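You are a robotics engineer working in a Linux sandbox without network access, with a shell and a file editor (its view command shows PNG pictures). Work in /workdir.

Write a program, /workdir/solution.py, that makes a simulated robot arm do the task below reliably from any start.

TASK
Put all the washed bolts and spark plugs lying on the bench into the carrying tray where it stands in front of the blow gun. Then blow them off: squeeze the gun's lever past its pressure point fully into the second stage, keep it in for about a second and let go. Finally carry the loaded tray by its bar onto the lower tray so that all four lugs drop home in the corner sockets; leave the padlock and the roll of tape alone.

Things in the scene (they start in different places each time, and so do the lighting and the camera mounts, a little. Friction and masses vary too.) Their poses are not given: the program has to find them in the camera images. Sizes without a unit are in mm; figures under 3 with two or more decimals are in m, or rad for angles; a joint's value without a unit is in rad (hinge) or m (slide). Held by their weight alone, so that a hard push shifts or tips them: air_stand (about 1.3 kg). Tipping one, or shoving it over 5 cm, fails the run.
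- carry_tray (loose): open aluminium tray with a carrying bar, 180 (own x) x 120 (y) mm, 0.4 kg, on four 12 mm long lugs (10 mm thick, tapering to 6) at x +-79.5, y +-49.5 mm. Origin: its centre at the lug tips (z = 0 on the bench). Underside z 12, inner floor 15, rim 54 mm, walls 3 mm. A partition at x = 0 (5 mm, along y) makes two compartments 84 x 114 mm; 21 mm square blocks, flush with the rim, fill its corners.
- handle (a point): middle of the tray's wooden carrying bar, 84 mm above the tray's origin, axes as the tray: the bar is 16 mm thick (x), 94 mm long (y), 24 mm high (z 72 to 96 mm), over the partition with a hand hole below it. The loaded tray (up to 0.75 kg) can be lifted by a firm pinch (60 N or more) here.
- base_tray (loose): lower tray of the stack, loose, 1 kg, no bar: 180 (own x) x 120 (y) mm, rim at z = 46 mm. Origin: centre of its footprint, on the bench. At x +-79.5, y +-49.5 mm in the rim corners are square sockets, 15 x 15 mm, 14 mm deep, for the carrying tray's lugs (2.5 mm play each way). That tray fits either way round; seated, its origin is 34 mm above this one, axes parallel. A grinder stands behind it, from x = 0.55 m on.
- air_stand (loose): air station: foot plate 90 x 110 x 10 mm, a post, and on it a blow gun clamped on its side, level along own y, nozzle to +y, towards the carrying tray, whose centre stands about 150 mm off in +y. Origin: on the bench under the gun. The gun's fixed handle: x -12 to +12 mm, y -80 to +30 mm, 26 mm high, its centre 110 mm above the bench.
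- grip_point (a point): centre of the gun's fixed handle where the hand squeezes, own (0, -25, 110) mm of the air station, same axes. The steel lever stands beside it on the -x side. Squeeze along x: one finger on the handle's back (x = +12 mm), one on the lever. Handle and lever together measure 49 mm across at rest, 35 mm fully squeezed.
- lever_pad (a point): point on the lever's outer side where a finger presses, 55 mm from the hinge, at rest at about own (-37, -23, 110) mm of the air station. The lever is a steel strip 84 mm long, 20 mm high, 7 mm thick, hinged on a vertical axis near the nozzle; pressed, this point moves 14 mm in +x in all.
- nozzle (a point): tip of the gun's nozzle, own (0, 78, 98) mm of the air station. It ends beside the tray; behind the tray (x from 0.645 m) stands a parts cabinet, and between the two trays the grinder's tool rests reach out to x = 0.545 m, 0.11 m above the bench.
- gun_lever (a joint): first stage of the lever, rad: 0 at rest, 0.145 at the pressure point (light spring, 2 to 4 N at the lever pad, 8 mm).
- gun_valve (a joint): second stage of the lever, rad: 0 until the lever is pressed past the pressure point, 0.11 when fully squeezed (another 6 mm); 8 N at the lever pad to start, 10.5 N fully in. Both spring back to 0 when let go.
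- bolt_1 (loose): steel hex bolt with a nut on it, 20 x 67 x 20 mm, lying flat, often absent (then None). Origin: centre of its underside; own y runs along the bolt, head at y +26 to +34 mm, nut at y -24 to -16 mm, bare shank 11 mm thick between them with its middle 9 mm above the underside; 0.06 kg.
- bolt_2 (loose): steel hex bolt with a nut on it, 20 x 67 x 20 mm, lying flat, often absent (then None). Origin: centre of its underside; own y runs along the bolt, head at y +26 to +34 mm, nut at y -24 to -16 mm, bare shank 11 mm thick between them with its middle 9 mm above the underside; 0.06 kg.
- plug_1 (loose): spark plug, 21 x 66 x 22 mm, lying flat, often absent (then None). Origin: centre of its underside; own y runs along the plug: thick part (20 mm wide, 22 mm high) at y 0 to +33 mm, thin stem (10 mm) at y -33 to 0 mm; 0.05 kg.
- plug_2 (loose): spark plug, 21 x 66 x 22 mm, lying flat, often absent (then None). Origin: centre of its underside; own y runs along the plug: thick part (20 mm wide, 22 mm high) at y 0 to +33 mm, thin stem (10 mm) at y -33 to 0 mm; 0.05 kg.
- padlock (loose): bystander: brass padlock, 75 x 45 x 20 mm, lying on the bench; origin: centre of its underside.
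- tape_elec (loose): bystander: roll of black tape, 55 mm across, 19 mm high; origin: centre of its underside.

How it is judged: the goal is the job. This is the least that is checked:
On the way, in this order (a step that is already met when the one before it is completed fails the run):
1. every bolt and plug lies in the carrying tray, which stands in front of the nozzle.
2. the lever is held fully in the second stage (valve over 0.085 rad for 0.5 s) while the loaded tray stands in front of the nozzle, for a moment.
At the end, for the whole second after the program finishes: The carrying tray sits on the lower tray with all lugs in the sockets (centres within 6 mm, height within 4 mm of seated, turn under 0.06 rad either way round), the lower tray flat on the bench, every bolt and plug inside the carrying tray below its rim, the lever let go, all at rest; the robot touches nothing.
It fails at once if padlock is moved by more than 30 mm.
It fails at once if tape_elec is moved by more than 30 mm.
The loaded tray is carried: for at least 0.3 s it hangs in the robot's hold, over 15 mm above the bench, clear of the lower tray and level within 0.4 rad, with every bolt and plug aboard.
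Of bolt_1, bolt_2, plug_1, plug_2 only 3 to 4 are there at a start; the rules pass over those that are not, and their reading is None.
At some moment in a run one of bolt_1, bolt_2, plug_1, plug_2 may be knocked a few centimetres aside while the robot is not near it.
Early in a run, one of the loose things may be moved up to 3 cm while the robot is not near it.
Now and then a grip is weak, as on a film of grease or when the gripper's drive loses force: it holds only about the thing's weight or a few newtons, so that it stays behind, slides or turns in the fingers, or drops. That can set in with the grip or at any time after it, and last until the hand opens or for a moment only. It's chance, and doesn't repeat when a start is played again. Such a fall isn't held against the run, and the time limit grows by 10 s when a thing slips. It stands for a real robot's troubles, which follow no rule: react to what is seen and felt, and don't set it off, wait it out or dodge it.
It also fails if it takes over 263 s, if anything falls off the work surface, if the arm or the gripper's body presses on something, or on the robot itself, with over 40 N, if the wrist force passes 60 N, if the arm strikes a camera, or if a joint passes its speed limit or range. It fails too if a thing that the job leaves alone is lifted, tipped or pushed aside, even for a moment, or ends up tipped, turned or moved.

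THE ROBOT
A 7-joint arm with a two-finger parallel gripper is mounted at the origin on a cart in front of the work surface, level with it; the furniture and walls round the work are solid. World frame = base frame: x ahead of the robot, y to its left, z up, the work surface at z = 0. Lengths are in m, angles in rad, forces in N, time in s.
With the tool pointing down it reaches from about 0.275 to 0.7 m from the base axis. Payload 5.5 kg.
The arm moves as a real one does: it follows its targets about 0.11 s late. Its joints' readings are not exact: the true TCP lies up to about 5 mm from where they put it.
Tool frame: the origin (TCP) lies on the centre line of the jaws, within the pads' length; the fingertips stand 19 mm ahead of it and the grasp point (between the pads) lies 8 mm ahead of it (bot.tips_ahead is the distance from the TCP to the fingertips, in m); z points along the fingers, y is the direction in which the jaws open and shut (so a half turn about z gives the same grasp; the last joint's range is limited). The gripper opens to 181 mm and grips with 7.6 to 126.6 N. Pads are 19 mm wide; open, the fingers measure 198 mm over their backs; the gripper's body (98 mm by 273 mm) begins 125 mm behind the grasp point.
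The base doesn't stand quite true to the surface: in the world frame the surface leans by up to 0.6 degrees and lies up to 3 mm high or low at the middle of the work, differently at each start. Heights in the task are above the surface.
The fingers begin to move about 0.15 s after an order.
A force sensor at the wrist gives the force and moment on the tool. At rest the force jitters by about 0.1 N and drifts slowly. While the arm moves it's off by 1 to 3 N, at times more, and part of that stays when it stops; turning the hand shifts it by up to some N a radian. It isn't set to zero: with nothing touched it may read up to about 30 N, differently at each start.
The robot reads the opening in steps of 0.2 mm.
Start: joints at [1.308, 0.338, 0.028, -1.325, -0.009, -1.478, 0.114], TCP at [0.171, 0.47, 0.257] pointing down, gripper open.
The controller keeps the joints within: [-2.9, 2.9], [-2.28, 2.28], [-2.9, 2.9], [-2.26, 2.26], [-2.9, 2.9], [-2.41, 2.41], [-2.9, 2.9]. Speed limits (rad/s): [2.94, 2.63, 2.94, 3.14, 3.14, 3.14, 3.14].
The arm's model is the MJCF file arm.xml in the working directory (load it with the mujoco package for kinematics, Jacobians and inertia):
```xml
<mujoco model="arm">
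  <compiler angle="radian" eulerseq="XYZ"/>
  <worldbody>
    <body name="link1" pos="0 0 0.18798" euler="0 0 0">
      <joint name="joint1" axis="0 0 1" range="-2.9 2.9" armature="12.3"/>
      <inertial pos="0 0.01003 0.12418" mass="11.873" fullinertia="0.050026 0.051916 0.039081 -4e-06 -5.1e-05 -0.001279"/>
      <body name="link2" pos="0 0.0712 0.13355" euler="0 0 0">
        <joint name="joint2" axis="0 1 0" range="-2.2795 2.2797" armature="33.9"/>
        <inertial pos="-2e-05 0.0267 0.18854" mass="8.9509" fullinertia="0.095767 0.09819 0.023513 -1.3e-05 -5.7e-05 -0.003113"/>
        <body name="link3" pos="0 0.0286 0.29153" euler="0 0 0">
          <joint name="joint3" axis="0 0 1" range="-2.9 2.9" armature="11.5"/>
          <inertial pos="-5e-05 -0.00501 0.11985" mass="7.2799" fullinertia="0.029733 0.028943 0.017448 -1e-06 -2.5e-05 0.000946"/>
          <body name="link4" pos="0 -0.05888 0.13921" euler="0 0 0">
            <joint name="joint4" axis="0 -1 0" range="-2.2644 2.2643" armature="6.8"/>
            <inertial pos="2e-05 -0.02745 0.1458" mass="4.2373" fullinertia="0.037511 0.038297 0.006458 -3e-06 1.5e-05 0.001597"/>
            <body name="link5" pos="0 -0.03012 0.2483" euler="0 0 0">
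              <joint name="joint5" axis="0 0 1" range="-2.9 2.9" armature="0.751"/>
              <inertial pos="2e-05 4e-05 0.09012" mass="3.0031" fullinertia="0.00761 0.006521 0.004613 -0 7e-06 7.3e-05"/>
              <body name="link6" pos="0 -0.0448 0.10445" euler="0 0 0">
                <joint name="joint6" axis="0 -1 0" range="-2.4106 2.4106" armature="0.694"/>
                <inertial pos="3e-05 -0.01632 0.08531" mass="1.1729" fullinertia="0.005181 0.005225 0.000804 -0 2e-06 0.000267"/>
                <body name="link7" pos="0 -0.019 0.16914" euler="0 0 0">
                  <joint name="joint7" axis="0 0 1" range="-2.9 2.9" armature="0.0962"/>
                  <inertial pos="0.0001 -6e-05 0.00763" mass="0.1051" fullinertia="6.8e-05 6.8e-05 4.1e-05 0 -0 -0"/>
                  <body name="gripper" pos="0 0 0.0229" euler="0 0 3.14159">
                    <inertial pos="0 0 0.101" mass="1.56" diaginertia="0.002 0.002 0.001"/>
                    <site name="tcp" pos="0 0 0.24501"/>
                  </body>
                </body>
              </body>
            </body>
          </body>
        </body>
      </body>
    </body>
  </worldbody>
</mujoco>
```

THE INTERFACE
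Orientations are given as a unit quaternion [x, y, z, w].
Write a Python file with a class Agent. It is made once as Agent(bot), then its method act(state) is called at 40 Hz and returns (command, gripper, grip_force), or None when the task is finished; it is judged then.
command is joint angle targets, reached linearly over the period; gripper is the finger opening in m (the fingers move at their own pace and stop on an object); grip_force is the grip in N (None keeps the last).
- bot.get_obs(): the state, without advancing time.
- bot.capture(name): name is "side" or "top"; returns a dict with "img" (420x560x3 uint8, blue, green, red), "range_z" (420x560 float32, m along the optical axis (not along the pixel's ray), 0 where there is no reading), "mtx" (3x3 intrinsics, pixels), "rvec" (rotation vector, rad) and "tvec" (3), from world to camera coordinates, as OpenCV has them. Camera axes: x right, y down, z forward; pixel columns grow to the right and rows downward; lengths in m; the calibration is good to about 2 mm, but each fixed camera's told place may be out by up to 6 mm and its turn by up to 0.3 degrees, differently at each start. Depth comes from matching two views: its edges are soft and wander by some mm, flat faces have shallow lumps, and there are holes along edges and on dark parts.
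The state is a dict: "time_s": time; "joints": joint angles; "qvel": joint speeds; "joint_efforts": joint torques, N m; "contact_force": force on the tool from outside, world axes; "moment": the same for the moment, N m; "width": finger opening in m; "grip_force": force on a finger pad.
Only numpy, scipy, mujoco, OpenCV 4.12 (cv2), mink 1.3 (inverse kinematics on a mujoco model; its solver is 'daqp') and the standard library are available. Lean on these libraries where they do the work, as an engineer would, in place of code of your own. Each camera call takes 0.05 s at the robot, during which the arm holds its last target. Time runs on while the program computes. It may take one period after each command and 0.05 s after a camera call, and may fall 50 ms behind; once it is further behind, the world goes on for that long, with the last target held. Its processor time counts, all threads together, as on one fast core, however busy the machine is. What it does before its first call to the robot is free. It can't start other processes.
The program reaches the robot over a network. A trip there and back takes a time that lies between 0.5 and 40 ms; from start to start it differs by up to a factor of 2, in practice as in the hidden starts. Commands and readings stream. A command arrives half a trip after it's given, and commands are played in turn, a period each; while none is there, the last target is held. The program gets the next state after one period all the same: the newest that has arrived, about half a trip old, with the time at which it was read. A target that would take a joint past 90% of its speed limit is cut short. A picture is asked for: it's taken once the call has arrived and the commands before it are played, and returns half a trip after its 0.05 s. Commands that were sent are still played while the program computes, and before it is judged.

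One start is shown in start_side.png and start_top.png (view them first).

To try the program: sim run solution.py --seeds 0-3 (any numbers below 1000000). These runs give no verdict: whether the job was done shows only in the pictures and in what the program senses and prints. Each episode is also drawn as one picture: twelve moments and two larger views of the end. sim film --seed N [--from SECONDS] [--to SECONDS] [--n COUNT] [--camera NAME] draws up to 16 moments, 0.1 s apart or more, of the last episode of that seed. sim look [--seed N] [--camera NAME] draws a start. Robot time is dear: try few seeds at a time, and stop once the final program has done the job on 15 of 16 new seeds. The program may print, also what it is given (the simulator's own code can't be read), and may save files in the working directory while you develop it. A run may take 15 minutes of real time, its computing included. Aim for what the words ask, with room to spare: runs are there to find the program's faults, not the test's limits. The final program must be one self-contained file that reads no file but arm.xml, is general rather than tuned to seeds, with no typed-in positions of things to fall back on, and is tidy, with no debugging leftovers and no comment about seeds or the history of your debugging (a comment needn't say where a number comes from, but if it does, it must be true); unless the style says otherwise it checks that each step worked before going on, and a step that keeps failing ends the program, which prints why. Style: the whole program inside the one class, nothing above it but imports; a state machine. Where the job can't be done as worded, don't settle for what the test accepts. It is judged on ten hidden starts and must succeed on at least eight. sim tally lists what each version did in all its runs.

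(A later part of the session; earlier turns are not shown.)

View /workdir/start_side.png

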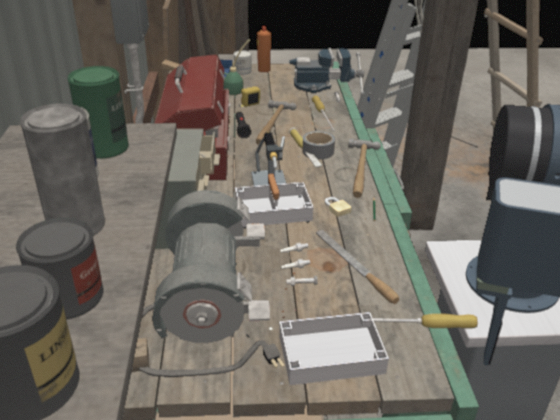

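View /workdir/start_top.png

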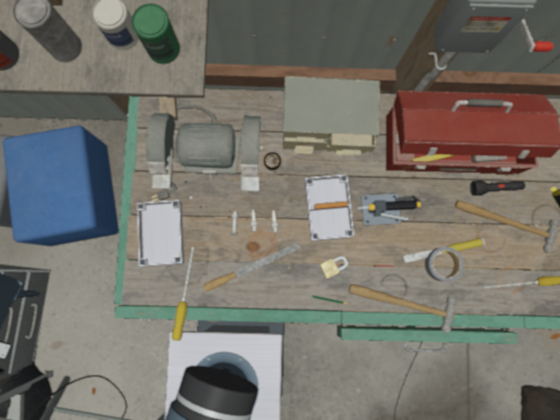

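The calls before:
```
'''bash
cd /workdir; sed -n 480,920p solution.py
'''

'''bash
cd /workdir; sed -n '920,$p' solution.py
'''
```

```text
        for plan in sorted(plans, key=lambda plan: -plan.score)[:6]:
            centre = plan.part.pose[:2]
            for spot in self.free_spots(centre - [0.03, 0.0], 0.06, but=plan.part):
                plan.release = plan.hand + np.r_[spot - centre, 0.001, 0.0, 0.0]
                if (np.linalg.norm(spot - centre) > 0.02 and self.reachable(plan.release)
                        and self.hand_gap(plan.release, tall) > 0.008):
                    return plan
        return None

    def plan_push(self):
        """First and last hand pose of the best push, lengthwise or towards the robot; or None."""
        tall, pushes = self.tall_obstacles(), []
        for part in self.parts:
            ways = [(part.pose[3] + flip, side, 0.004)
                    for flip in (0.0, np.pi) for side in (0.0, 0.004, -0.004)]
            ways += [(np.pi / 2 + slant, 0.0, 0.02) for slant in (0.0, 0.5, -0.5)]
            for heading, side, lane in ways:
                frame = np.r_[part.pose[:3], heading, 0.0, 0.0]
                solid, others = (self.own(frame, points)[:, :2]
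                                 for points in (self.solid(part), part.obstacles))
                back = solid[np.abs(solid[:, 0] - side) < 0.016, 1].min()
                first, last, goal = self.place(
                    frame, [[side, back - 0.023, 0], [side, back + 0.048, 0], [0, 0.057, 0]])
                ahead = self.box_gap(others - [0.0, 0.075], [lane, 0.025]).min()
                beside = self.box_gap(others - [side, 0.0], [0.0, 0.034]).min()
                if goal[0] > frame[0] + 0.02 and self.hand_gap(np.r_[goal, 0, 0], tall) == 0:
                    continue
                for yaw in (-0.4, 0.0, 0.4):
                    spot = SimpleNamespace(part=part, frame=np.r_[first, yaw + np.pi / 2, 0, 0],
                                           shift=0.0, hold=0.0, opening=0.0)
                    for hand, _, gap in self.approaches(spot, tall):
                        end = np.r_[last[:2], hand[2:]]
                        room = min(ahead, gap, self.hand_gap(end, tall))
                        if room > 0.002 and self.reachable(end):
                            score = (room + min(beside, 0.015) - 0.02 * hand[4] - 0.2 * goal[0]
                                     - 0.3 * abs(side) - lane - 0.01 * abs(np.cos(heading - yaw)))
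                            pushes.append((score, hand, end))
        return max(pushes, key=lambda push: push[0])[1:] if pushes else None

    def approaches(self, grip, tall):
        """Untried hand poses for a grip that clear everything, which way round, and the gap."""
        for lean, flip in itertools.product(self.LEANS, (1, -1)):
            tips = self.place(grip.frame, [grip.shift, grip.hold, 0.0025 + self.PAD_HALF * lean])
            hand = np.r_[tips, self.wrap(grip.frame[3] - flip * np.pi / 2), lean]
            tried = any(np.all(np.abs(hand - other) < [0.004, 0.004, 1.0, 0.15, 0.21])
                        for other in self.spent_poses)
            if (tried or not self.reachable(hand)
                    or self.finger_gap(hand, grip.opening, grip.part.obstacles) < 0.001):
                continue
            gap = min(self.hand_gap(hand + [0, 0, up, 0, 0], tall) for up in (0.0, 0.04, 0.085))
            if gap > 0.002:
                yield hand, flip, min(gap, 0.015)

    def reachable(self, hand):
        """Whether a hand pose keeps the elbow and the last joint off their limits."""
        wrist = hand[:3] - self.hand_rotation(hand)[:, 2] * self.wrist_back
        return abs(hand[3]) < 2.0 and np.linalg.norm(wrist - self.shoulder) > self.least_reach

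    def free_slots(self):
        """Per compartment, own x and y of the best place for a part, and how good it is."""
        slots = []
        for x in (self.LANE, -self.LANE):
            load = self.load[self.load[:, 0] * x > 0]
            merit, y = max(
                (self.box_gap(load - [x, y], [0.033, 0.0]).min(initial=0.028)
                 - 0.3 * abs(abs(y) - 0.020) - 0.01 * y, y) for y in np.linspace(-0.026, 0.026, 27))
            slots.append((x, y, merit - 3 * len(load) * self.CELL ** 2))
        return slots

    def grip_at(self, part, twist, hold):
        """A grip across a part (twist 0) or at an angle, opened for most room at each finger."""
        frame = part.pose + [0, 0, 0, twist, 0, 0]
        solid = self.own(frame, self.solid(part))
        between = solid[np.abs(solid[:, 1] - hold) < self.PAD_HALF + 0.002, 0]
        width = np.ptp(between)
        frame[:3] = self.place(frame, [between.min() + width / 2, 0.0, 0.0])
        others = self.own(frame, part.obstacles)[:, :2]
        others = others[np.linalg.norm(others, axis=1) < 0.09]
        finger = np.array([self.FINGER_THICKNESS / 2, self.PAD_HALF])

        def room(side, play):
            centre = [side * (width / 2 + play + finger[0]), hold]
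            return self.box_gap(others - centre, finger).min(initial=play)

        (room_a, a), (room_b, b) = (
            max((room(side, play), play) for play in np.arange(0.002, 0.0135, 0.001))
            for side in (-1, 1))
        return SimpleNamespace(part=part, frame=frame, twist=twist, hold=hold, width=width,
                               shift=(b - a) / 2, opening=width + a + b,
                               room=min(room_a, room_b, 0.006))

    def solid(self, part):
        """Points that cover a part's top."""
        return np.vstack([
            self.patch(np.r_[self.place(part.pose, [0, y, 0.02]), part.pose[3:]], (wide, long))
            for y, long, wide in self.KINDS[part.kind].pieces])

    def tall_obstacles(self):
        """Points on everything that the gripper's body or the fingers' shafts could meet."""
        seen = self.points_above(0.09)
        seen = seen[self.box_gap(self.own(self.tray, seen)[:, :2], self.TRAY_HALF) > 0]
        bar = self.patch(self.tray + [0, 0, self.BAR_TOP, 0, 0, 0], (self.BAR_WIDTH / 2, 0.047))
        return np.vstack([seen, bar])

    def low_obstacles(self, but=None):
        """Points on everything that a finger near the bench could meet."""
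        seen = self.points_above(0.018)
        trays = [pose + [0, 0, rim, 0, 0, 0]
                 for pose, rim in ((self.tray, self.TRAY_RIM), (self.base, self.BASE_RIM))]
        for pose, half in ([(tray, self.TRAY_HALF) for tray in trays]
                           + [(part.pose, (0.010, 0.034)) for part in self.parts]):
            seen = seen[self.box_gap(self.own(pose, seen)[:, :2], half) > 0.01]
        return np.vstack([seen, self.find_bystanders()]
                         + [self.patch(tray, self.TRAY_HALF) for tray in trays]
                         + [self.solid(part) for part in self.parts if part is not but])

    def free_spots(self, wish, radius, but=None):
        """Bare places on the bench, the nearest to a wish first."""
        low = cKDTree(self.low_obstacles(but)[:, :2])
        blue = self.flat_map(self.top, self.top.img[..., 0], 0.0)
        bare = ndimage.distance_transform_edt(blue < 1.3 * np.median(blue)) * self.CELL
        steps = np.arange(-0.14, 0.141, 0.007)
        spots = wish + np.array(list(itertools.product(steps, steps)))
        spots = spots[(low.query(spots)[0] > radius) & (self.sample(bare, spots) > 0.02)]
        return spots[np.argsort(np.linalg.norm(spots - wish, axis=1))]

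    def route(self, start, goal, half, height):
        """Waypoints that take a load of some half size round all that is over a height."""
        points = self.points_above(height)
        points = points[self.box_gap(self.own(self.tray, points)[:, :2], self.TRAY_HALF) > 0.015]
        extent = np.max([np.abs(self.turn(yaw)) @ half for yaw in (start[3], goal[3])], axis=0)
        blocked = np.zeros(self.map_shape(), bool)
        cells = np.clip(self.to_cells(points[:, :2]).astype(int), 0, np.array(blocked.shape) - 1)
        blocked[tuple(cells.T)] = True
        blocked = ndimage.maximum_filter(blocked, 2 * (extent / self.CELL).astype(int) + 1)
        room = (ndimage.distance_transform_edt(~blocked)
                - ndimage.distance_transform_edt(blocked)) * self.CELL

        def cost(waypoints):
            legs = list(itertools.pairwise([start[:2]] + [w[:2] for w in waypoints]))
            total = 0.02 * len(legs)
            for a, b in legs:
                lack = np.maximum(0.025 - self.sample(room, np.linspace(a, b, 30)), 0.0)
                total += np.linalg.norm(b - a) * (1 + 400 * lack.mean())
            return total

        detours = [[start + share * (goal - start) + [dx, 0, 0, 0, 0], goal]
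                   for share in np.linspace(0.0, 1.0, 11) for dx in np.arange(-0.12, 0.05, 0.01)]
        return min([[goal]] + detours, key=cost)

    def hand_gap(self, hand, points):
        """How near the hand comes to some points."""
        local = self.own([*hand[:4], 0.0, -hand[4]], points)
        return min(np.hypot(self.box_gap(local[:, :2] - [x, 0.0], half),
                            np.maximum(bottom - local[:, 2], 0.0)).min()
                   for x, half, bottom in self.HAND_BLOCKS)

    def finger_gap(self, hand, opening, tops):
        """How near the leaning fingers come to low things, given by points on their tops."""
        x, y, z = self.own([*hand[:4], 0.0, 0.0], tops).T
        x = x + np.clip(-x, 0.0, np.maximum(z, 0.0) * np.tan(hand[4]))
        y = np.abs(y) - (opening + self.FINGER_THICKNESS) / 2
        return self.box_gap(np.column_stack([x, y]),
                            [self.PAD_HALF, self.FINGER_THICKNESS / 2]).min()

    def points_above(self, height):
        points = self.top.points[::2, ::2].reshape(-1, 3)
        return points[(points[:, 2] > height) & self.in_area(points)]

    # ------------------------------------------------------------------ motion

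    def hand_rotation(self, hand):
        return self.bench_rot @ Rotation.from_euler("ZYX", [hand[3], -hand[4], np.pi]).as_matrix()

    def command(self, hand):
        self.hand = np.array(hand, float)
        rot = self.hand_rotation(hand)
        tips = self.hand[:3] + self.hand_offset
        tcp = self.bench_rot @ tips + self.bench_origin - rot[:, 2] * self.bot.tips_ahead
        self.tcp_task.set_target(
            mink.SE3.from_rotation_and_translation(mink.SO3.from_matrix(rot), tcp))
        for _ in range(2):
            step = mink.solve_ik(self.commanded, [self.tcp_task, self.elbow_task], 1.0, "daqp", 1e-5)
            self.commanded.integrate_inplace(step, 1.0)
        return self.commanded.q.copy(), self.opening, self.grip

    def hand_reading(self):
        """The hand's pose as the joints read it."""
        self.measured.update(self.obs["joints"])
        tcp = self.measured.get_transform_frame_to_world("tcp", "site").as_matrix()
        tips = tcp[:3, 3] + tcp[:3, 2] * self.bot.tips_ahead
        tips = (tips - self.bench_origin) @ self.bench_rot - self.hand_offset
        yaw, pitch, _ = Rotation.from_matrix(self.bench_rot.T @ tcp[:3, :3]).as_euler("ZYX")
        return np.array([*tips, yaw, -pitch])

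    def shift_frame(self, offset):
        """Adds to the calibration without moving the arm."""
        self.hand_offset = self.hand_offset + offset
        self.hand = self.hand - [*offset, 0.0, 0.0]

    def at_height(self, z, hand=None):
        hand = np.array(self.hand if hand is None else hand, float)
        hand[2] = z
        return hand

    def wait(self, seconds):
        """Holds still; returns the mean wrist force of the last moments."""
        forces = []
        for _ in range(round(seconds / self.PERIOD)):
            yield self.command(self.hand)
            forces.append(self.obs["contact_force"])
        return np.mean(forces[-4:], axis=0)

    def move(self, way, speed, guard=None, holding=False):
        """A smooth move to a pose or through several; False if it met a force or lost its load."""
        corners = np.vstack([self.hand, way])
        legs = np.linalg.norm(np.diff(corners[:, :3], axis=0), axis=1) + 1e-6
        length, span = legs.sum(), corners[-1] - corners[0]
        line = make_interp_spline(np.r_[0.0, np.cumsum(legs)], corners, k=1)
        rounding = np.linspace(-1.0, 1.0, 15) * min(0.022, legs[0], legs[-1])
        angle = np.abs(span[3:]).max()
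        swing = abs(np.diff(np.arctan2(corners[:, 1], corners[:, 0])).sum() - span[3])
        # The arm strays from the line when it accelerates hard, so slow moves start gently.
        gentleness = 2.4 if speed >= self.FAST else 4.2
        seconds = max(length / speed, gentleness * np.sqrt(length), angle / 0.8, np.sqrt(angle))
        pace = self.PERIOD / max(seconds * (1 + abs(span[4])), swing / 1.1, self.PERIOD)
        rest, trail, u, brake = self.obs["contact_force"], [self.hand], 0.0, 1.0
        while u < 1.0 and brake > 0.0:
            u = min(u + pace * brake, 1.0)
            covered = length * u ** 3 * (10 - 15 * u + 6 * u * u)
            yield self.command(line(covered + rounding).mean(axis=0))
            trail.append(self.hand)
            if holding and not self.holds():
                brake -= 0.125
            if guard and np.linalg.norm(self.obs["contact_force"] - rest) > guard + 3 * angle:
                for hand in trail[:-14:-2]:
                    yield self.command(hand)
                return False
        return not holding or self.holds()

    def travel(self, target):
        """Up, across above everything in the work area, and down."""
        target = np.asarray(target, float)
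        if np.allclose(target, self.hand):
            return
        clear = self.TRAVEL_Z + self.tray[2] / 2
        yield from self.move(self.at_height(max(self.hand[2], clear)), self.CARRY * 0.6)
        yield from self.move(self.at_height(max(target[2], clear), target), self.FAST)
        yield from self.move(target, self.FAST)

    def feel_down(self, z, speed, limit):
        """Sinks steadily to a height; on meeting a force notes where, backs off, gives False."""
        rest = yield from self.wait(0.3)
        arrived = 0
        while arrived < 6:
            speed = min(speed, self.FEEL + 2 * (self.hand[2] - z))
            yield self.command(self.at_height(max(z, self.hand[2] - speed * self.PERIOD)))
            arrived += self.hand[2] <= z
            if self.obs["contact_force"][2] - rest[2] > limit:
                self.contact = self.hand_reading()
                yield self.command(self.at_height(self.contact[2] + 0.0003 + 0.3 * speed))
                yield from self.wait(0.15)
                return False
        return True

    def shove(self, start, end):
        """Draws the closed fingers from one hand pose to another."""
        self.opening = 0.003
        yield from self.travel(self.at_height(start[2] + 0.03, start))
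        if (yield from self.feel_down(start[2], self.CREEP, 3.0)):
            yield from self.move(end, self.SLOW / 2, guard=7)

    def set_jaws(self, opening):
        """Orders an opening and waits until the fingers have stopped."""
        self.opening = opening
        yield from self.wait(0.25)
        widths = []
        while len(widths) < 6 or (np.ptp(widths[-6:]) > 0.0003 and len(widths) < 80):
            yield self.command(self.hand)
            widths.append(self.obs["width"])

    def ramp_jaws(self, opening, seconds):
        for width in np.linspace(self.opening, opening, round(seconds / self.PERIOD)):
            self.opening = width
            yield self.command(self.hand)

    # ---------------------------------------------------------------- geometry

    @staticmethod
    def wrap(angle, period=2 * np.pi):
        return (angle + period / 2) % period - period / 2

    @staticmethod
    def turn(yaw):
        return np.array([[np.cos(yaw), -np.sin(yaw)], [np.sin(yaw), np.cos(yaw)]])

    @staticmethod
    def rotation(pose):
        return Rotation.from_euler("ZXY", pose[3:]).as_matrix()

    def place(self, pose, points):
        """A thing's own coordinates to the bench's."""
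        return np.asarray(points) @ self.rotation(pose).T + pose[:3]

    def own(self, pose, points):
        """The bench's coordinates to a thing's own."""
        return (np.asarray(points) - pose[:3]) @ self.rotation(pose)

    def patch(self, pose, half):
        """Points that cover a rectangle about a thing's origin."""
        xs, ys = (np.linspace(-h, h, int(h / 0.002) + 1) for h in half)
        return self.place(pose, np.stack(np.meshgrid(xs, ys, 0.0), axis=-1).reshape(-1, 3))

    @staticmethod
    def box_gap(points, half):
        return np.linalg.norm(np.maximum(np.abs(points) - half, 0.0), axis=-1)

    def in_area(self, points):
        return np.all((points[..., :2] > self.AREA_LOW) & (points[..., :2] < self.AREA_HIGH), -1)

    def map_shape(self):
        return tuple(np.round((self.AREA_HIGH - self.AREA_LOW) / self.CELL).astype(int).tolist())

    def to_cells(self, xy):
        return (xy - self.AREA_LOW) / self.CELL

    def sample(self, flat, xy):
        return ndimage.map_coordinates(flat, np.moveaxis(self.to_cells(xy), -1, 0), order=1)

    # ----------------------------------------------------------------- cameras

    def capture(self, name, count):
        """The mean of some pictures, with its projection and points in the bench frame."""
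        shots = [self.bot.capture(name) for _ in range(count)]
        depths = np.array([shot["range_z"] for shot in shots])
        readings = (depths > 0).sum(axis=0)
        depth = np.where(readings > 0, depths.sum(axis=0) / np.maximum(readings, 1), np.nan)
        rot = cv2.Rodrigues(np.asarray(shots[0]["rvec"], float))[0]
        eye = (-rot.T @ np.ravel(shots[0]["tvec"]) - self.bench_origin) @ self.bench_rot
        if name == "side":
            eye -= self.side_offset
        matrix = shots[0]["mtx"] @ rot @ self.bench_rot
        rows, cols = np.indices(depth.shape)
        points = np.dstack([cols * depth, rows * depth, depth]) @ np.linalg.inv(matrix).T + eye
        img = np.mean([shot["img"] for shot in shots], axis=0, dtype=np.float32)
        return SimpleNamespace(name=name, img=img, points=points, matrix=matrix, eye=eye)

    @staticmethod
    def project(view, points):
        rays = (points - view.eye) @ view.matrix.T
        return rays[..., :2] / rays[..., 2:]

    def flat_map(self, view, image, z):
        """An image redrawn as a map (rows along x, columns along y) of a level plane."""
        plane = np.column_stack([[0, self.CELL, 0], [self.CELL, 0, 0],
                                 [*self.AREA_LOW, z] - view.eye])
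        return cv2.warpPerspective(np.nan_to_num(image).astype(np.float32), view.matrix @ plane,
                                   self.map_shape()[::-1],
                                   flags=cv2.INTER_LINEAR | cv2.WARP_INVERSE_MAP)

    def blobs(self, mask):
        """Centre, heading, length and width of each patch of a map."""
        labels, _ = ndimage.label(mask)
        for cells in ndimage.value_indices(labels, ignore_value=0).values():
            if len(cells[0]) >= 10:
                xy = np.column_stack(cells) * self.CELL + self.AREA_LOW
                spread, axes = np.linalg.eigh(np.cov(xy.T))
                width, length = np.sqrt(12 * np.abs(spread))
                yield xy.mean(axis=0), np.arctan2(axes[1, 1], axes[0, 1]), length, width

    def level_bench(self, view):
        points = view.points[self.in_area(view.points)]
        terms = np.column_stack([points[:, :2], np.ones(len(points))])
        plane = np.zeros(3)
        for band in (0.025, 0.012, 0.008, 0.006, 0.005, 0.005):
            near = np.abs(terms @ plane - points[:, 2]) < band
            plane = np.linalg.lstsq(terms[near], points[near, 2], rcond=None)[0]
        self.bench_rot = Rotation.from_rotvec([plane[1], -plane[0], 0.0]).as_matrix()
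        self.bench_origin = np.array([0.0, 0.0, plane[2]])
        # Until the bench has been touched, the arm's own z = 0 is the better guess of it.
        self.hand_offset[2] = -np.mean(terms[near] @ plane)

    def disturbed(self, name, points, reach):
        """Whether a camera's picture round some points has changed since the survey."""
        before, now = getattr(self, name), self.capture(name, 1)
        change = np.abs(now.img[..., 0] - before.img[..., 0]) > 30
        watched = self.discs(before, points, reach)
        if name == "top":
            watched &= ~ndimage.binary_dilation(now.points[..., 2] > 0.1, iterations=5)
        return change[watched].sum() > max(0.1 * watched.sum(), 12)

    def discs(self, view, points, radius):
        """The pixels within a radius of where a camera sees some points."""
        mask = np.zeros(view.img.shape[:2], np.uint8)
        for pixel in self.project(view, points).round().astype(int).tolist():
            cv2.circle(mask, pixel, radius, 1, -1)
        return mask > 0

    # ------------------------------------------------------------- recognition

    def look(self):
        """Finds everything afresh; returns the name of what is missing, if anything."""
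        self.top, self.side = self.capture("top", 4), self.capture("side", 1)
        if (tray := self.find_tray()) is None:
            return "the carrying tray standing upright"
        self.tray = tray
        if not self.over_base(tray):
            if (base := self.find_base()) is None:
                return "the lower tray"
            self.base = base
            self.register_side()
        if (gun := self.find_gun()) is not None:
            self.gun = gun
        elif not self.blown:
            return "the blow gun"
        return self.count_parts()

    def count_parts(self):
        """Accounts for every part, on the bench or in the tray."""
        if self.backdrop is None:
            found = self.find_parts()
            self.parts = [part for part in found
                          if part.likeness > 0.89 and part.brightness > 0.6 * found[0].brightness]
            if not 3 <= len(self.parts) <= 4:
                return "three or four parts"
            self.total, self.backdrop = len(self.parts), self.bare_bench()
            self.part_brightness = min(part.brightness for part in self.parts)
        candidates = self.find_parts()
        certain = sum(part.likeness > 0.78 and part.brightness > 0.75 * self.part_brightness
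                      for part in candidates)
        self.total = max(self.total, min(certain, 4))
        load, counted = self.find_load()
        grown = (len(load) - len(self.load)) * self.CELL ** 2 > 150e-6
        self.aboard = min(max(counted, self.aboard + (grown or self.laid)), self.total - certain)
        self.load, self.laid = load, False
        self.parts = candidates[:self.total - self.aboard]
        if self.aboard < self.total and not self.parts and not self.perches():
            return "one of the parts, on the bench or in the tray"
        return None

    def register_side(self):
```

```text
    def register_side(self):
        """Ties the side camera to the top camera by the lower tray, which both see well."""
        if not self.calibrated:
            seen = max((self.fit([self.side], self.base_faces, self.base + [0, dy, 0, 0, 0, 0],
                                 (0, 1, 2)) for dy in (-0.01, 0.0, 0.01)),
                       key=lambda fit: fit.quality)
            self.side_offset += (seen.pose - self.base)[:3]
            self.side = self.capture("side", 1)
        for view in (self.top, self.side):
            tray = ndimage.binary_dilation(self.silhouette(view, self.tray, self.tray_faces),
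                                           iterations=3)
            self.uncovered[view.name] = self.paint_out(view, tray)

    def warm_blobs(self, z, lowest, highest):
        """Patches of wood or brass between two heights, mapped at height z."""
        blue, _, red = cv2.split(self.flat_map(self.top, self.top.img, z))
        height = ndimage.maximum_filter(self.flat_map(self.top, self.top.points[..., 2], z), 11)
        warm = (red - blue > 0.27 * (red + blue)) & (red > 70)
        return list(self.blobs(warm & (height > lowest) & (height < highest)))

    def find_tray(self):
        """The carrying tray, from its wooden bar on a bright ground; None unless it is upright."""
        blue, fits = self.flat_map(self.top, self.top.img[..., 0], self.BAR_TOP), []
        for centre, heading, length, width in self.warm_blobs(self.BAR_TOP, 0.06, 0.17):
            guess = np.array([*centre, 0.0, self.wrap(heading - np.pi / 2, np.pi), 0.0, 0.0])
            around = np.median(self.sample(blue, self.patch(guess, (0.07, 0.04))[:, :2]))
            if 0.06 < length < 0.12 and 0.008 < width < 0.03 and around > np.median(blue):
                fit = self.fit_tray(guess)
                if (fit.quality > 0.85 and np.hypot(*(fit.pose[:2] - centre)) < 0.08
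                        and -0.01 < fit.pose[2] < 0.06 and np.hypot(*fit.pose[4:]) < 0.7):
                    fits.append(fit)
        return max(fits, key=lambda fit: fit.quality).pose if fits else None

    def fit_tray(self, standing):
        """The tray's pose, given where it would be if it stood flat on the bench."""
        bar = self.place(standing, [0.0, 0.0, self.BAR_TOP])
        inside = self.discs(self.top, self.patch(standing + [0, 0, 0.025, 0, 0, 0], (0.07, 0.03)), 1)
        inside &= ~self.discs(self.top, self.patch(np.r_[bar, standing[3:]], (0.018, 0.06)), 1)
        floor = self.own(standing, self.top.points[inside & self.in_area(self.top.points)])
        terms = np.column_stack([floor[:, :2], np.ones(len(floor))])
        slope_x, slope_y, height = np.linalg.lstsq(terms, floor[:, 2], rcond=None)[0]
        lift = height - self.TRAY_FLOOR - 0.003
        if lift < 0.009 and not self.over_base(standing):
            return self.fit([self.top], self.tray_faces, standing, (0, 1, 3))
        bar += (self.top.eye - bar) * lift / (self.top.eye[2] - bar[2])
        fits = []
        for roll, pitch in ((0.0, 0.0), np.arctan([slope_y, -slope_x])):
            guess = np.r_[bar, standing[3], roll, pitch]
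            guess[:3] = self.place(guess, [0.0, 0.0, -self.BAR_TOP])
            rough = self.fit([self.top], self.tray_faces, guess, (0, 1, 3, 4, 5), self.uncovered)
            fits.append(self.fit([self.top, self.side], self.tray_faces, rough.pose, range(6),
                                 self.uncovered))
        return max(fits, key=lambda fit: fit.quality)

    def find_base(self):
        """The lower tray, from its bright floor."""
        blue = self.flat_map(self.top, self.top.img[..., 0], 0.02)
        other = self.flat_map(self.top, self.silhouette(self.top, self.tray, self.tray_faces), 0.02)
        floors = ndimage.binary_opening((blue > 1.4 * np.median(blue)) & (other == 0), iterations=5)
        for centre, heading, length, width in self.blobs(floors):
            if 0.14 < length < 0.21 and 0.09 < width < 0.14:
                guess = np.array([*centre, 0.0, self.wrap(heading, np.pi), 0.0, 0.0])
                return self.fit([self.top], self.base_faces, guess, (0, 1, 3)).pose
        return None

    def find_gun(self):
        """The gun's grip point, which lies midway between its two brass fittings."""
        brass = [centre for centre, _, length, _ in self.warm_blobs(self.GUN_HEIGHT, 0.05, 0.15)
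                 if length < 0.03]
        dark = self.flat_map(self.top, self.top.img.max(axis=2), self.GUN_HEIGHT)
        for front, rear in itertools.permutations(brass, 2):
            axis = front - rear
            handle = self.sample(dark, np.linspace(rear + 0.15 * axis, rear + 0.6 * axis, 10))
            if (abs(np.hypot(*axis) - self.BRASS_SPACING) < 0.01 and axis[1] > 0
                    and handle.mean() < 0.7 * np.median(dark)):
                yaw = np.arctan2(-axis[0], axis[1])
                return np.array([*(front + rear) / 2, self.GUN_HEIGHT, yaw, 0.0, 0.0])
        return None

    def bench_blue(self):
        return np.median(self.top.img[self.in_area(self.top.points), 0])

    def padlock_mask(self):
        """The top picture's pixels on and round the padlock's pale brass body."""
        blue, green, _ = cv2.split(self.top.img)
        brass = (green - blue > 32) & (blue > 1.12 * self.bench_blue())
        return ndimage.binary_dilation(ndimage.binary_opening(brass, iterations=3), iterations=9)

    def find_bystanders(self):
        """Points on things too low to show in depth alone: padlock, black tape, steel tools."""
        height, wood = self.top.points[..., 2], self.bench_blue()
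        black = (self.top.img.max(axis=2) < 0.65 * wood) & (height > 0.006)
        steel = ndimage.binary_opening(self.backdrop[..., 0] > 1.25 * wood, iterations=2)
        return self.top.points[(black | steel | self.padlock_mask()) & (height < 0.03)
                               & ~self.equipment_mask() & self.in_area(self.top.points)]

    def find_parts(self):
        """Bolts and plugs on the bench: bright streaks with the outline of either."""
        blue = self.top.img[..., 0]
        ground = (cv2.medianBlur(blue.astype(np.uint8), 21) if self.backdrop is None
                  else self.backdrop[..., 0])
        metal = 2.0 * self.bench_blue()
        shine = np.clip((blue - ground) / np.maximum(metal - ground, 0.2 * metal), 0.0, 1.0)
        hidden = self.equipment_mask() | (self.top.points[..., 2] > 0.05)
        shine[hidden | self.padlock_mask()] = 0.0
        return self.match_parts(*(self.flat_map(self.top, layer, 0.01) for layer in (shine, ~hidden)))

    def match_parts(self, shine, visible):
        """Possible parts, likeliest first, in a map that is 1 on metal and 0 elsewhere."""
        grid = np.moveaxis(np.mgrid[-22:23, -22:23], 0, -1) * self.CELL
        yaws = np.linspace(0.0, np.pi, 12, endpoint=False)
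        streaks = []
        for yaw in yaws:
            gap = self.box_gap(grid @ self.turn(yaw), [0.005, 0.031])
            core, rim = gap == 0, (gap > 0.004) & (gap < 0.010)
            streaks.append(cv2.filter2D(shine, -1, core / core.sum() - rim / rim.sum()))
        strength, heading = np.max(streaks, axis=0), np.argmax(streaks, axis=0)
        peaks = np.argwhere((strength == ndimage.maximum_filter(strength, 7)) & (strength > 0.25))
        found = []
        for cell in peaks:
            xy, yaw = cell * self.CELL + self.AREA_LOW, yaws[heading[tuple(cell)]]
            found += [self.match_outline(shine, visible, kind, [*xy, yaw + flip])
                      for kind in self.KINDS for flip in (0.0, np.pi)]
        for part in found:
            part.likeness -= 0.6 * max(0.8 - part.brightness / self.part_brightness, 0.0)
        parts = []
        for part in sorted(found, key=lambda part: -part.likeness):
            if part.likeness > 0.66 and all(
                    self.box_gap(self.own(other.pose, part.pose[:3])[:2], [0.009, 0.04]) > 0
                    for other in parts):
                parts.append(part)
        return parts

    def match_outline(self, shine, visible, kind, guess):
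        across, along = np.mgrid[-14:15:2, -46:47:2]
        half = np.interp(along, self.KINDS[kind].y, self.KINDS[kind].half)
        outline = (np.clip(0.5 + (half - np.abs(across)) / 6, 0, 1)
                   * np.clip(0.5 + (33 - np.abs(along)) / 6, 0, 1)).ravel()
        grid = np.column_stack([across.ravel(), along.ravel()]) / 1000

        def unit(values):
            return (values - values.mean()) / (np.linalg.norm(values - values.mean()) + 1e-9)

        def misfit(pose):
            xy = grid @ self.turn(pose[2]).T + pose[:2]
            expected = outline * np.maximum(self.sample(visible, xy), 0.3)
            return unit(self.sample(shine, xy)) - unit(expected)

        best = least_squares(misfit, guess, x_scale=[0.001, 0.001, 0.04], method="lm", ftol=1e-3)
        pose = np.array([*best.x[:2], 0.0, self.wrap(best.x[2]), 0.0, 0.0])
        xy = grid @ self.turn(pose[3]).T + pose[:2]
        brightness, in_sight = (np.average(self.sample(layer, xy), weights=outline)
                                for layer in (shine, visible))
        return SimpleNamespace(kind=kind, pose=pose, likeness=(1.0 - best.cost) * (in_sight > 0.6),
                               brightness=brightness / max(in_sight, 0.8))

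    def find_load(self):
        """Own x and y of whatever covers the tray's floor, and how many parts that makes."""
        corner, size, crop = self.window(self.top, self.tray_faces, self.tray)
        floor = np.zeros(self.top.img.shape[:2], bool)
        floor[crop] = self.draw(self.top, self.tray_faces, self.tray, corner, size)[..., 0] > 0.97
        floor = ndimage.binary_erosion(floor)
        unlike = np.linalg.norm(self.top.img - np.median(self.top.img[floor], axis=0), axis=2)
        level = self.tray[2] + self.TRAY_FLOOR + 0.01
        covered = self.flat_map(self.top, unlike * floor, level) > 14
        labels, _ = ndimage.label(ndimage.binary_opening(ndimage.binary_closing(covered)))
        areas = np.bincount(labels.ravel())[1:] * self.CELL ** 2
        kept = np.flatnonzero(areas > 80e-6)
        cells = np.argwhere(np.isin(labels, kept + 1)) * self.CELL + self.AREA_LOW
        load = self.own(self.tray, np.column_stack([cells, np.full(len(cells), level)]))[:, :2]
        return load, int(np.sum(areas > 300e-6))

    def spine(self, pose):
        return self.place(pose, np.linspace([0.0, -0.03, 0.01], [0.0, 0.03, 0.01], 13))

    def silhouette(self, view, pose, faces):
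        mask = np.zeros(view.img.shape[:2], np.uint8)
        pixels = self.project(view, self.place(pose, faces.corners.reshape(-1, 3)))
        return cv2.fillConvexPoly(mask, cv2.convexHull(pixels.round().astype(np.int32)), 1) > 0

    def equipment_mask(self):
        """The top picture's pixels that show a tray or the air station."""
        foot = np.r_[self.place(self.gun, [0.0, 0.035, -0.1]), self.gun[3:]]
        station = np.vstack([self.patch(foot, (0.05, 0.075)), self.patch(self.gun, (0.05, 0.07))])
        return ndimage.binary_dilation(self.silhouette(self.top, self.tray, self.tray_faces)
                                       | self.silhouette(self.top, self.base, self.base_faces)
                                       | self.discs(self.top, station, 2))

    def bare_bench(self):
        """The top picture with the equipment and the parts painted out."""
        mask = ndimage.binary_dilation(self.equipment_mask(), iterations=2)
        for part in self.parts:
            mask |= self.discs(self.top, self.spine(part.pose), 6)
        return self.paint_out(self.top, mask)

    @staticmethod
    def paint_out(view, mask):
        return cv2.inpaint(view.img.astype(np.uint8), mask.astype(np.uint8), 3,
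                           cv2.INPAINT_TELEA).astype(np.float32)

    def find_fingers(self, view, hand):
        """Where the top camera sees the fingertips, or None."""
        before, now = self.top.img[..., 2], view.img[..., 2]
        cover = self.flat_map(view, np.clip((before - now) / np.maximum(before - 45, 20), 0, 1),
                              hand[2])
        canvas = np.zeros(np.multiply(now.shape, 4), np.uint8)
        for side in (-1, 1):
            corners = [(x, side * (self.obs["width"] / 2 + back * thickness), z)
                       for x in (-self.PAD_HALF, self.PAD_HALF) for back in (0, 1)
                       for z, thickness in ((0.0, 0.006), (0.125, 0.014))]
            pixels = self.project(view, self.place([*hand[:4], 0.0, -hand[4]], corners))
            hull = cv2.convexHull(((pixels * 4 + 1.5) * 16).round().astype(np.int32))
            cv2.fillConvexPoly(canvas, hull, 255, shift=4)
        drawn = self.flat_map(view, self.soften(canvas, 4) / 255, hand[2])
        window = hand[:2] + np.moveaxis(np.mgrid[-0.05:0.05:0.001, -0.025:0.022:0.001], 0, -1)
        expected = self.sample(drawn, window).ravel()

        def misfit(shift):
            return self.sample(cover, window + shift).ravel() - expected

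        steps = np.arange(-0.021, 0.022, 0.003)
        rough = min(itertools.product(steps, steps), key=lambda shift: np.sum(misfit(shift) ** 2))
        best = least_squares(lambda xy: misfit(xy - 1.0), np.add(rough, 1.0), diff_step=3e-4,
                             x_scale=0.001)
        good = 2 * best.cost < 0.3 * np.sum(expected ** 2)
        return hand[:2] + best.x - 1.0 if good else None

    # ----------------------------------------------------------- model fitting

    @staticmethod
    def tray_model(floor, rim, with_bar):
        """A tray's faces, with a shade number for each set of faces that look alike."""
        floor, rim = floor * 1000, rim * 1000
        metal, socket, wood = 0, 5, 6
        boxes = [((-90, 90), (-60, 60), (12 if with_bar else 0, floor), metal)]
        lower, middle, upper = (floor, rim - 17), (rim - 17, rim - 14), (rim - 14, rim)
        for s, (z, cut) in itertools.product((-1, 1), ((lower, 0), (middle, 21), (upper, 21))):
            boxes += [((87 * s, 90 * s), (cut - 60, 60 - cut), z, metal),
                      ((cut - 90, 90 - cut), (57 * s, 60 * s), z, metal)]
        for s, t in itertools.product((-1, 1), repeat=2):
            boxes.append(((69 * s, 90 * s), (39 * t, 60 * t), middle, socket))
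            for x0, x1, y0, y1 in ((69, 72, 39, 60), (87, 90, 39, 60),
                                   (69, 90, 39, 42), (69, 90, 57, 60)):
                boxes.append(((x0 * s, x1 * s), (y0 * t, y1 * t), upper, metal))
        if with_bar:
            boxes += [((-2.5, 2.5), (-57, 57), z, metal) for z in (lower, middle, upper)]
            boxes.append(((-7, 7), (-46, 46), (76, 92), wood))      # less its rounded edges
        corners, normals, shades, layers = [], [], [], []
        for *spans, stuff in boxes:
            for number, (axis, end) in enumerate(((2, 1), (0, 0), (0, 1), (1, 0), (1, 1))):
                ends = np.roll([(end, 0, 0), (end, 1, 0), (end, 1, 1), (end, 0, 1)], axis, axis=1)
                corners.append(np.sort(spans)[np.arange(3), ends] / 1000)
                normals.append(np.eye(3)[axis] * (2 * end - 1))
                shades.append(stuff if stuff == wood or axis == 2 else number)
                layers.append(spans[2][1] + (0.5 if axis == 2 else 0.0))
        return SimpleNamespace(corners=np.array(corners), normals=np.array(normals),
                               shades=np.array(shades), layers=np.array(layers))

    @staticmethod
    def soften(canvas, scale):
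        """An enlarged drawing as the camera would see it."""
        small = cv2.resize(canvas, None, fx=1 / scale, fy=1 / scale, interpolation=cv2.INTER_AREA)
        return cv2.GaussianBlur(small.astype(np.float32), (0, 0), 0.7)

    def draw(self, view, faces, pose, corner, size):
        """Per pixel of a window, the share of each shade; the last is the background."""
        corners = self.place(pose, faces.corners)
        sight = corners.mean(axis=1) - view.eye
        facing = np.sum(sight * (faces.normals @ self.rotation(pose).T), axis=1) < 0
        order = np.lexsort((-np.linalg.norm(sight, axis=1), faces.layers))
        quads = (((self.project(view, corners) - corner) * 4 + 1.5) * 16).round().astype(np.int32)
        canvas = np.full(size[::-1] * 4, 7, np.uint8)
        for face in order[facing[order]]:
            cv2.fillConvexPoly(canvas, quads[face], int(faces.shades[face]), shift=4)
        return np.dstack([self.soften(cv2.compare(canvas, shade, cv2.CMP_EQ), 4)
                          for shade in range(8)]) / 255

    def window(self, view, faces, pose):
        """Corner, size and slice of the piece of a picture round a model."""
        pixels = self.project(view, self.place(pose, faces.corners.reshape(-1, 3)))
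        limit = np.array(view.img.shape[1::-1])
        corner = np.clip(pixels.min(axis=0).astype(int) - 6, 0, limit - 8)
        end = np.clip(pixels.max(axis=0).astype(int) + 8, corner + 8, limit)
        return corner, end - corner, np.s_[corner[1]:end[1], corner[0]:end[0]]

    def fit(self, views, faces, guess, free, backdrops=None):
        """Refines some coordinates of a pose until the drawn model matches the pictures.

        The shades' colours are solved for along with the pose, so lighting does not matter.
        """
        pose = np.array(guess, float)
        nudges = np.diag([0.001, 0.001, 0.0015, 0.012, 0.02, 0.02])[list(free)]
        windows = []
        for view in views:
            corner, size, crop = self.window(view, faces, pose)
            hidden = view.points[crop][..., 2] > pose[2] + self.BAR_TOP + 0.015
            shown = ~ndimage.binary_dilation(hidden, iterations=4)
            if shown.sum() > 200:
                seen = view.img[crop][shown]
                behind = backdrops[view.name][crop][shown] if backdrops else 0.0
                windows.append((view, corner, size, shown, seen, behind))
        if not windows:
            return SimpleNamespace(pose=pose, quality=0.0)
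        for _ in range(15):
            rows, errors, spread = zip(*(self.compare(faces, pose, nudges, *window)
                                         for window in windows))
            step = np.linalg.lstsq(np.vstack(rows), np.concatenate(errors), rcond=0.02)[0]
            pose += np.clip(step, -4, 4) @ nudges
            if np.abs(step).max() < 0.15:
                break
        quality = 1 - np.var(np.concatenate(errors)) / np.var(np.concatenate(spread))
        return SimpleNamespace(pose=pose, quality=quality)

    def compare(self, faces, pose, nudges, view, corner, size, shown, seen, behind):
        """For one picture: the drawing's change per nudge, its error, and the contrast."""
        def shares(at):
            return self.draw(view, faces, at, corner, size)[shown]

        def paint(mix):
            return mix @ colours + mix[:, -1:] * behind

        here, weight = shares(pose), np.ones((len(seen), 1))
        for _ in range(3):
            colours = np.linalg.lstsq(here * weight, (seen - here[:, -1:] * behind) * weight,
                                      rcond=1e-3)[0].clip(0, 255)
            error = seen - paint(here)
            weight = (1 + np.mean(error ** 2, axis=1, keepdims=True) / 20 ** 2) ** -0.5
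        rows = [(paint(shares(pose + nudge) - shares(pose - nudge)) * weight).ravel() / 2
                for nudge in nudges]
        return (np.column_stack(rows), (error * weight).ravel(),
                ((seen - seen.mean(axis=0)) * weight).ravel())
```

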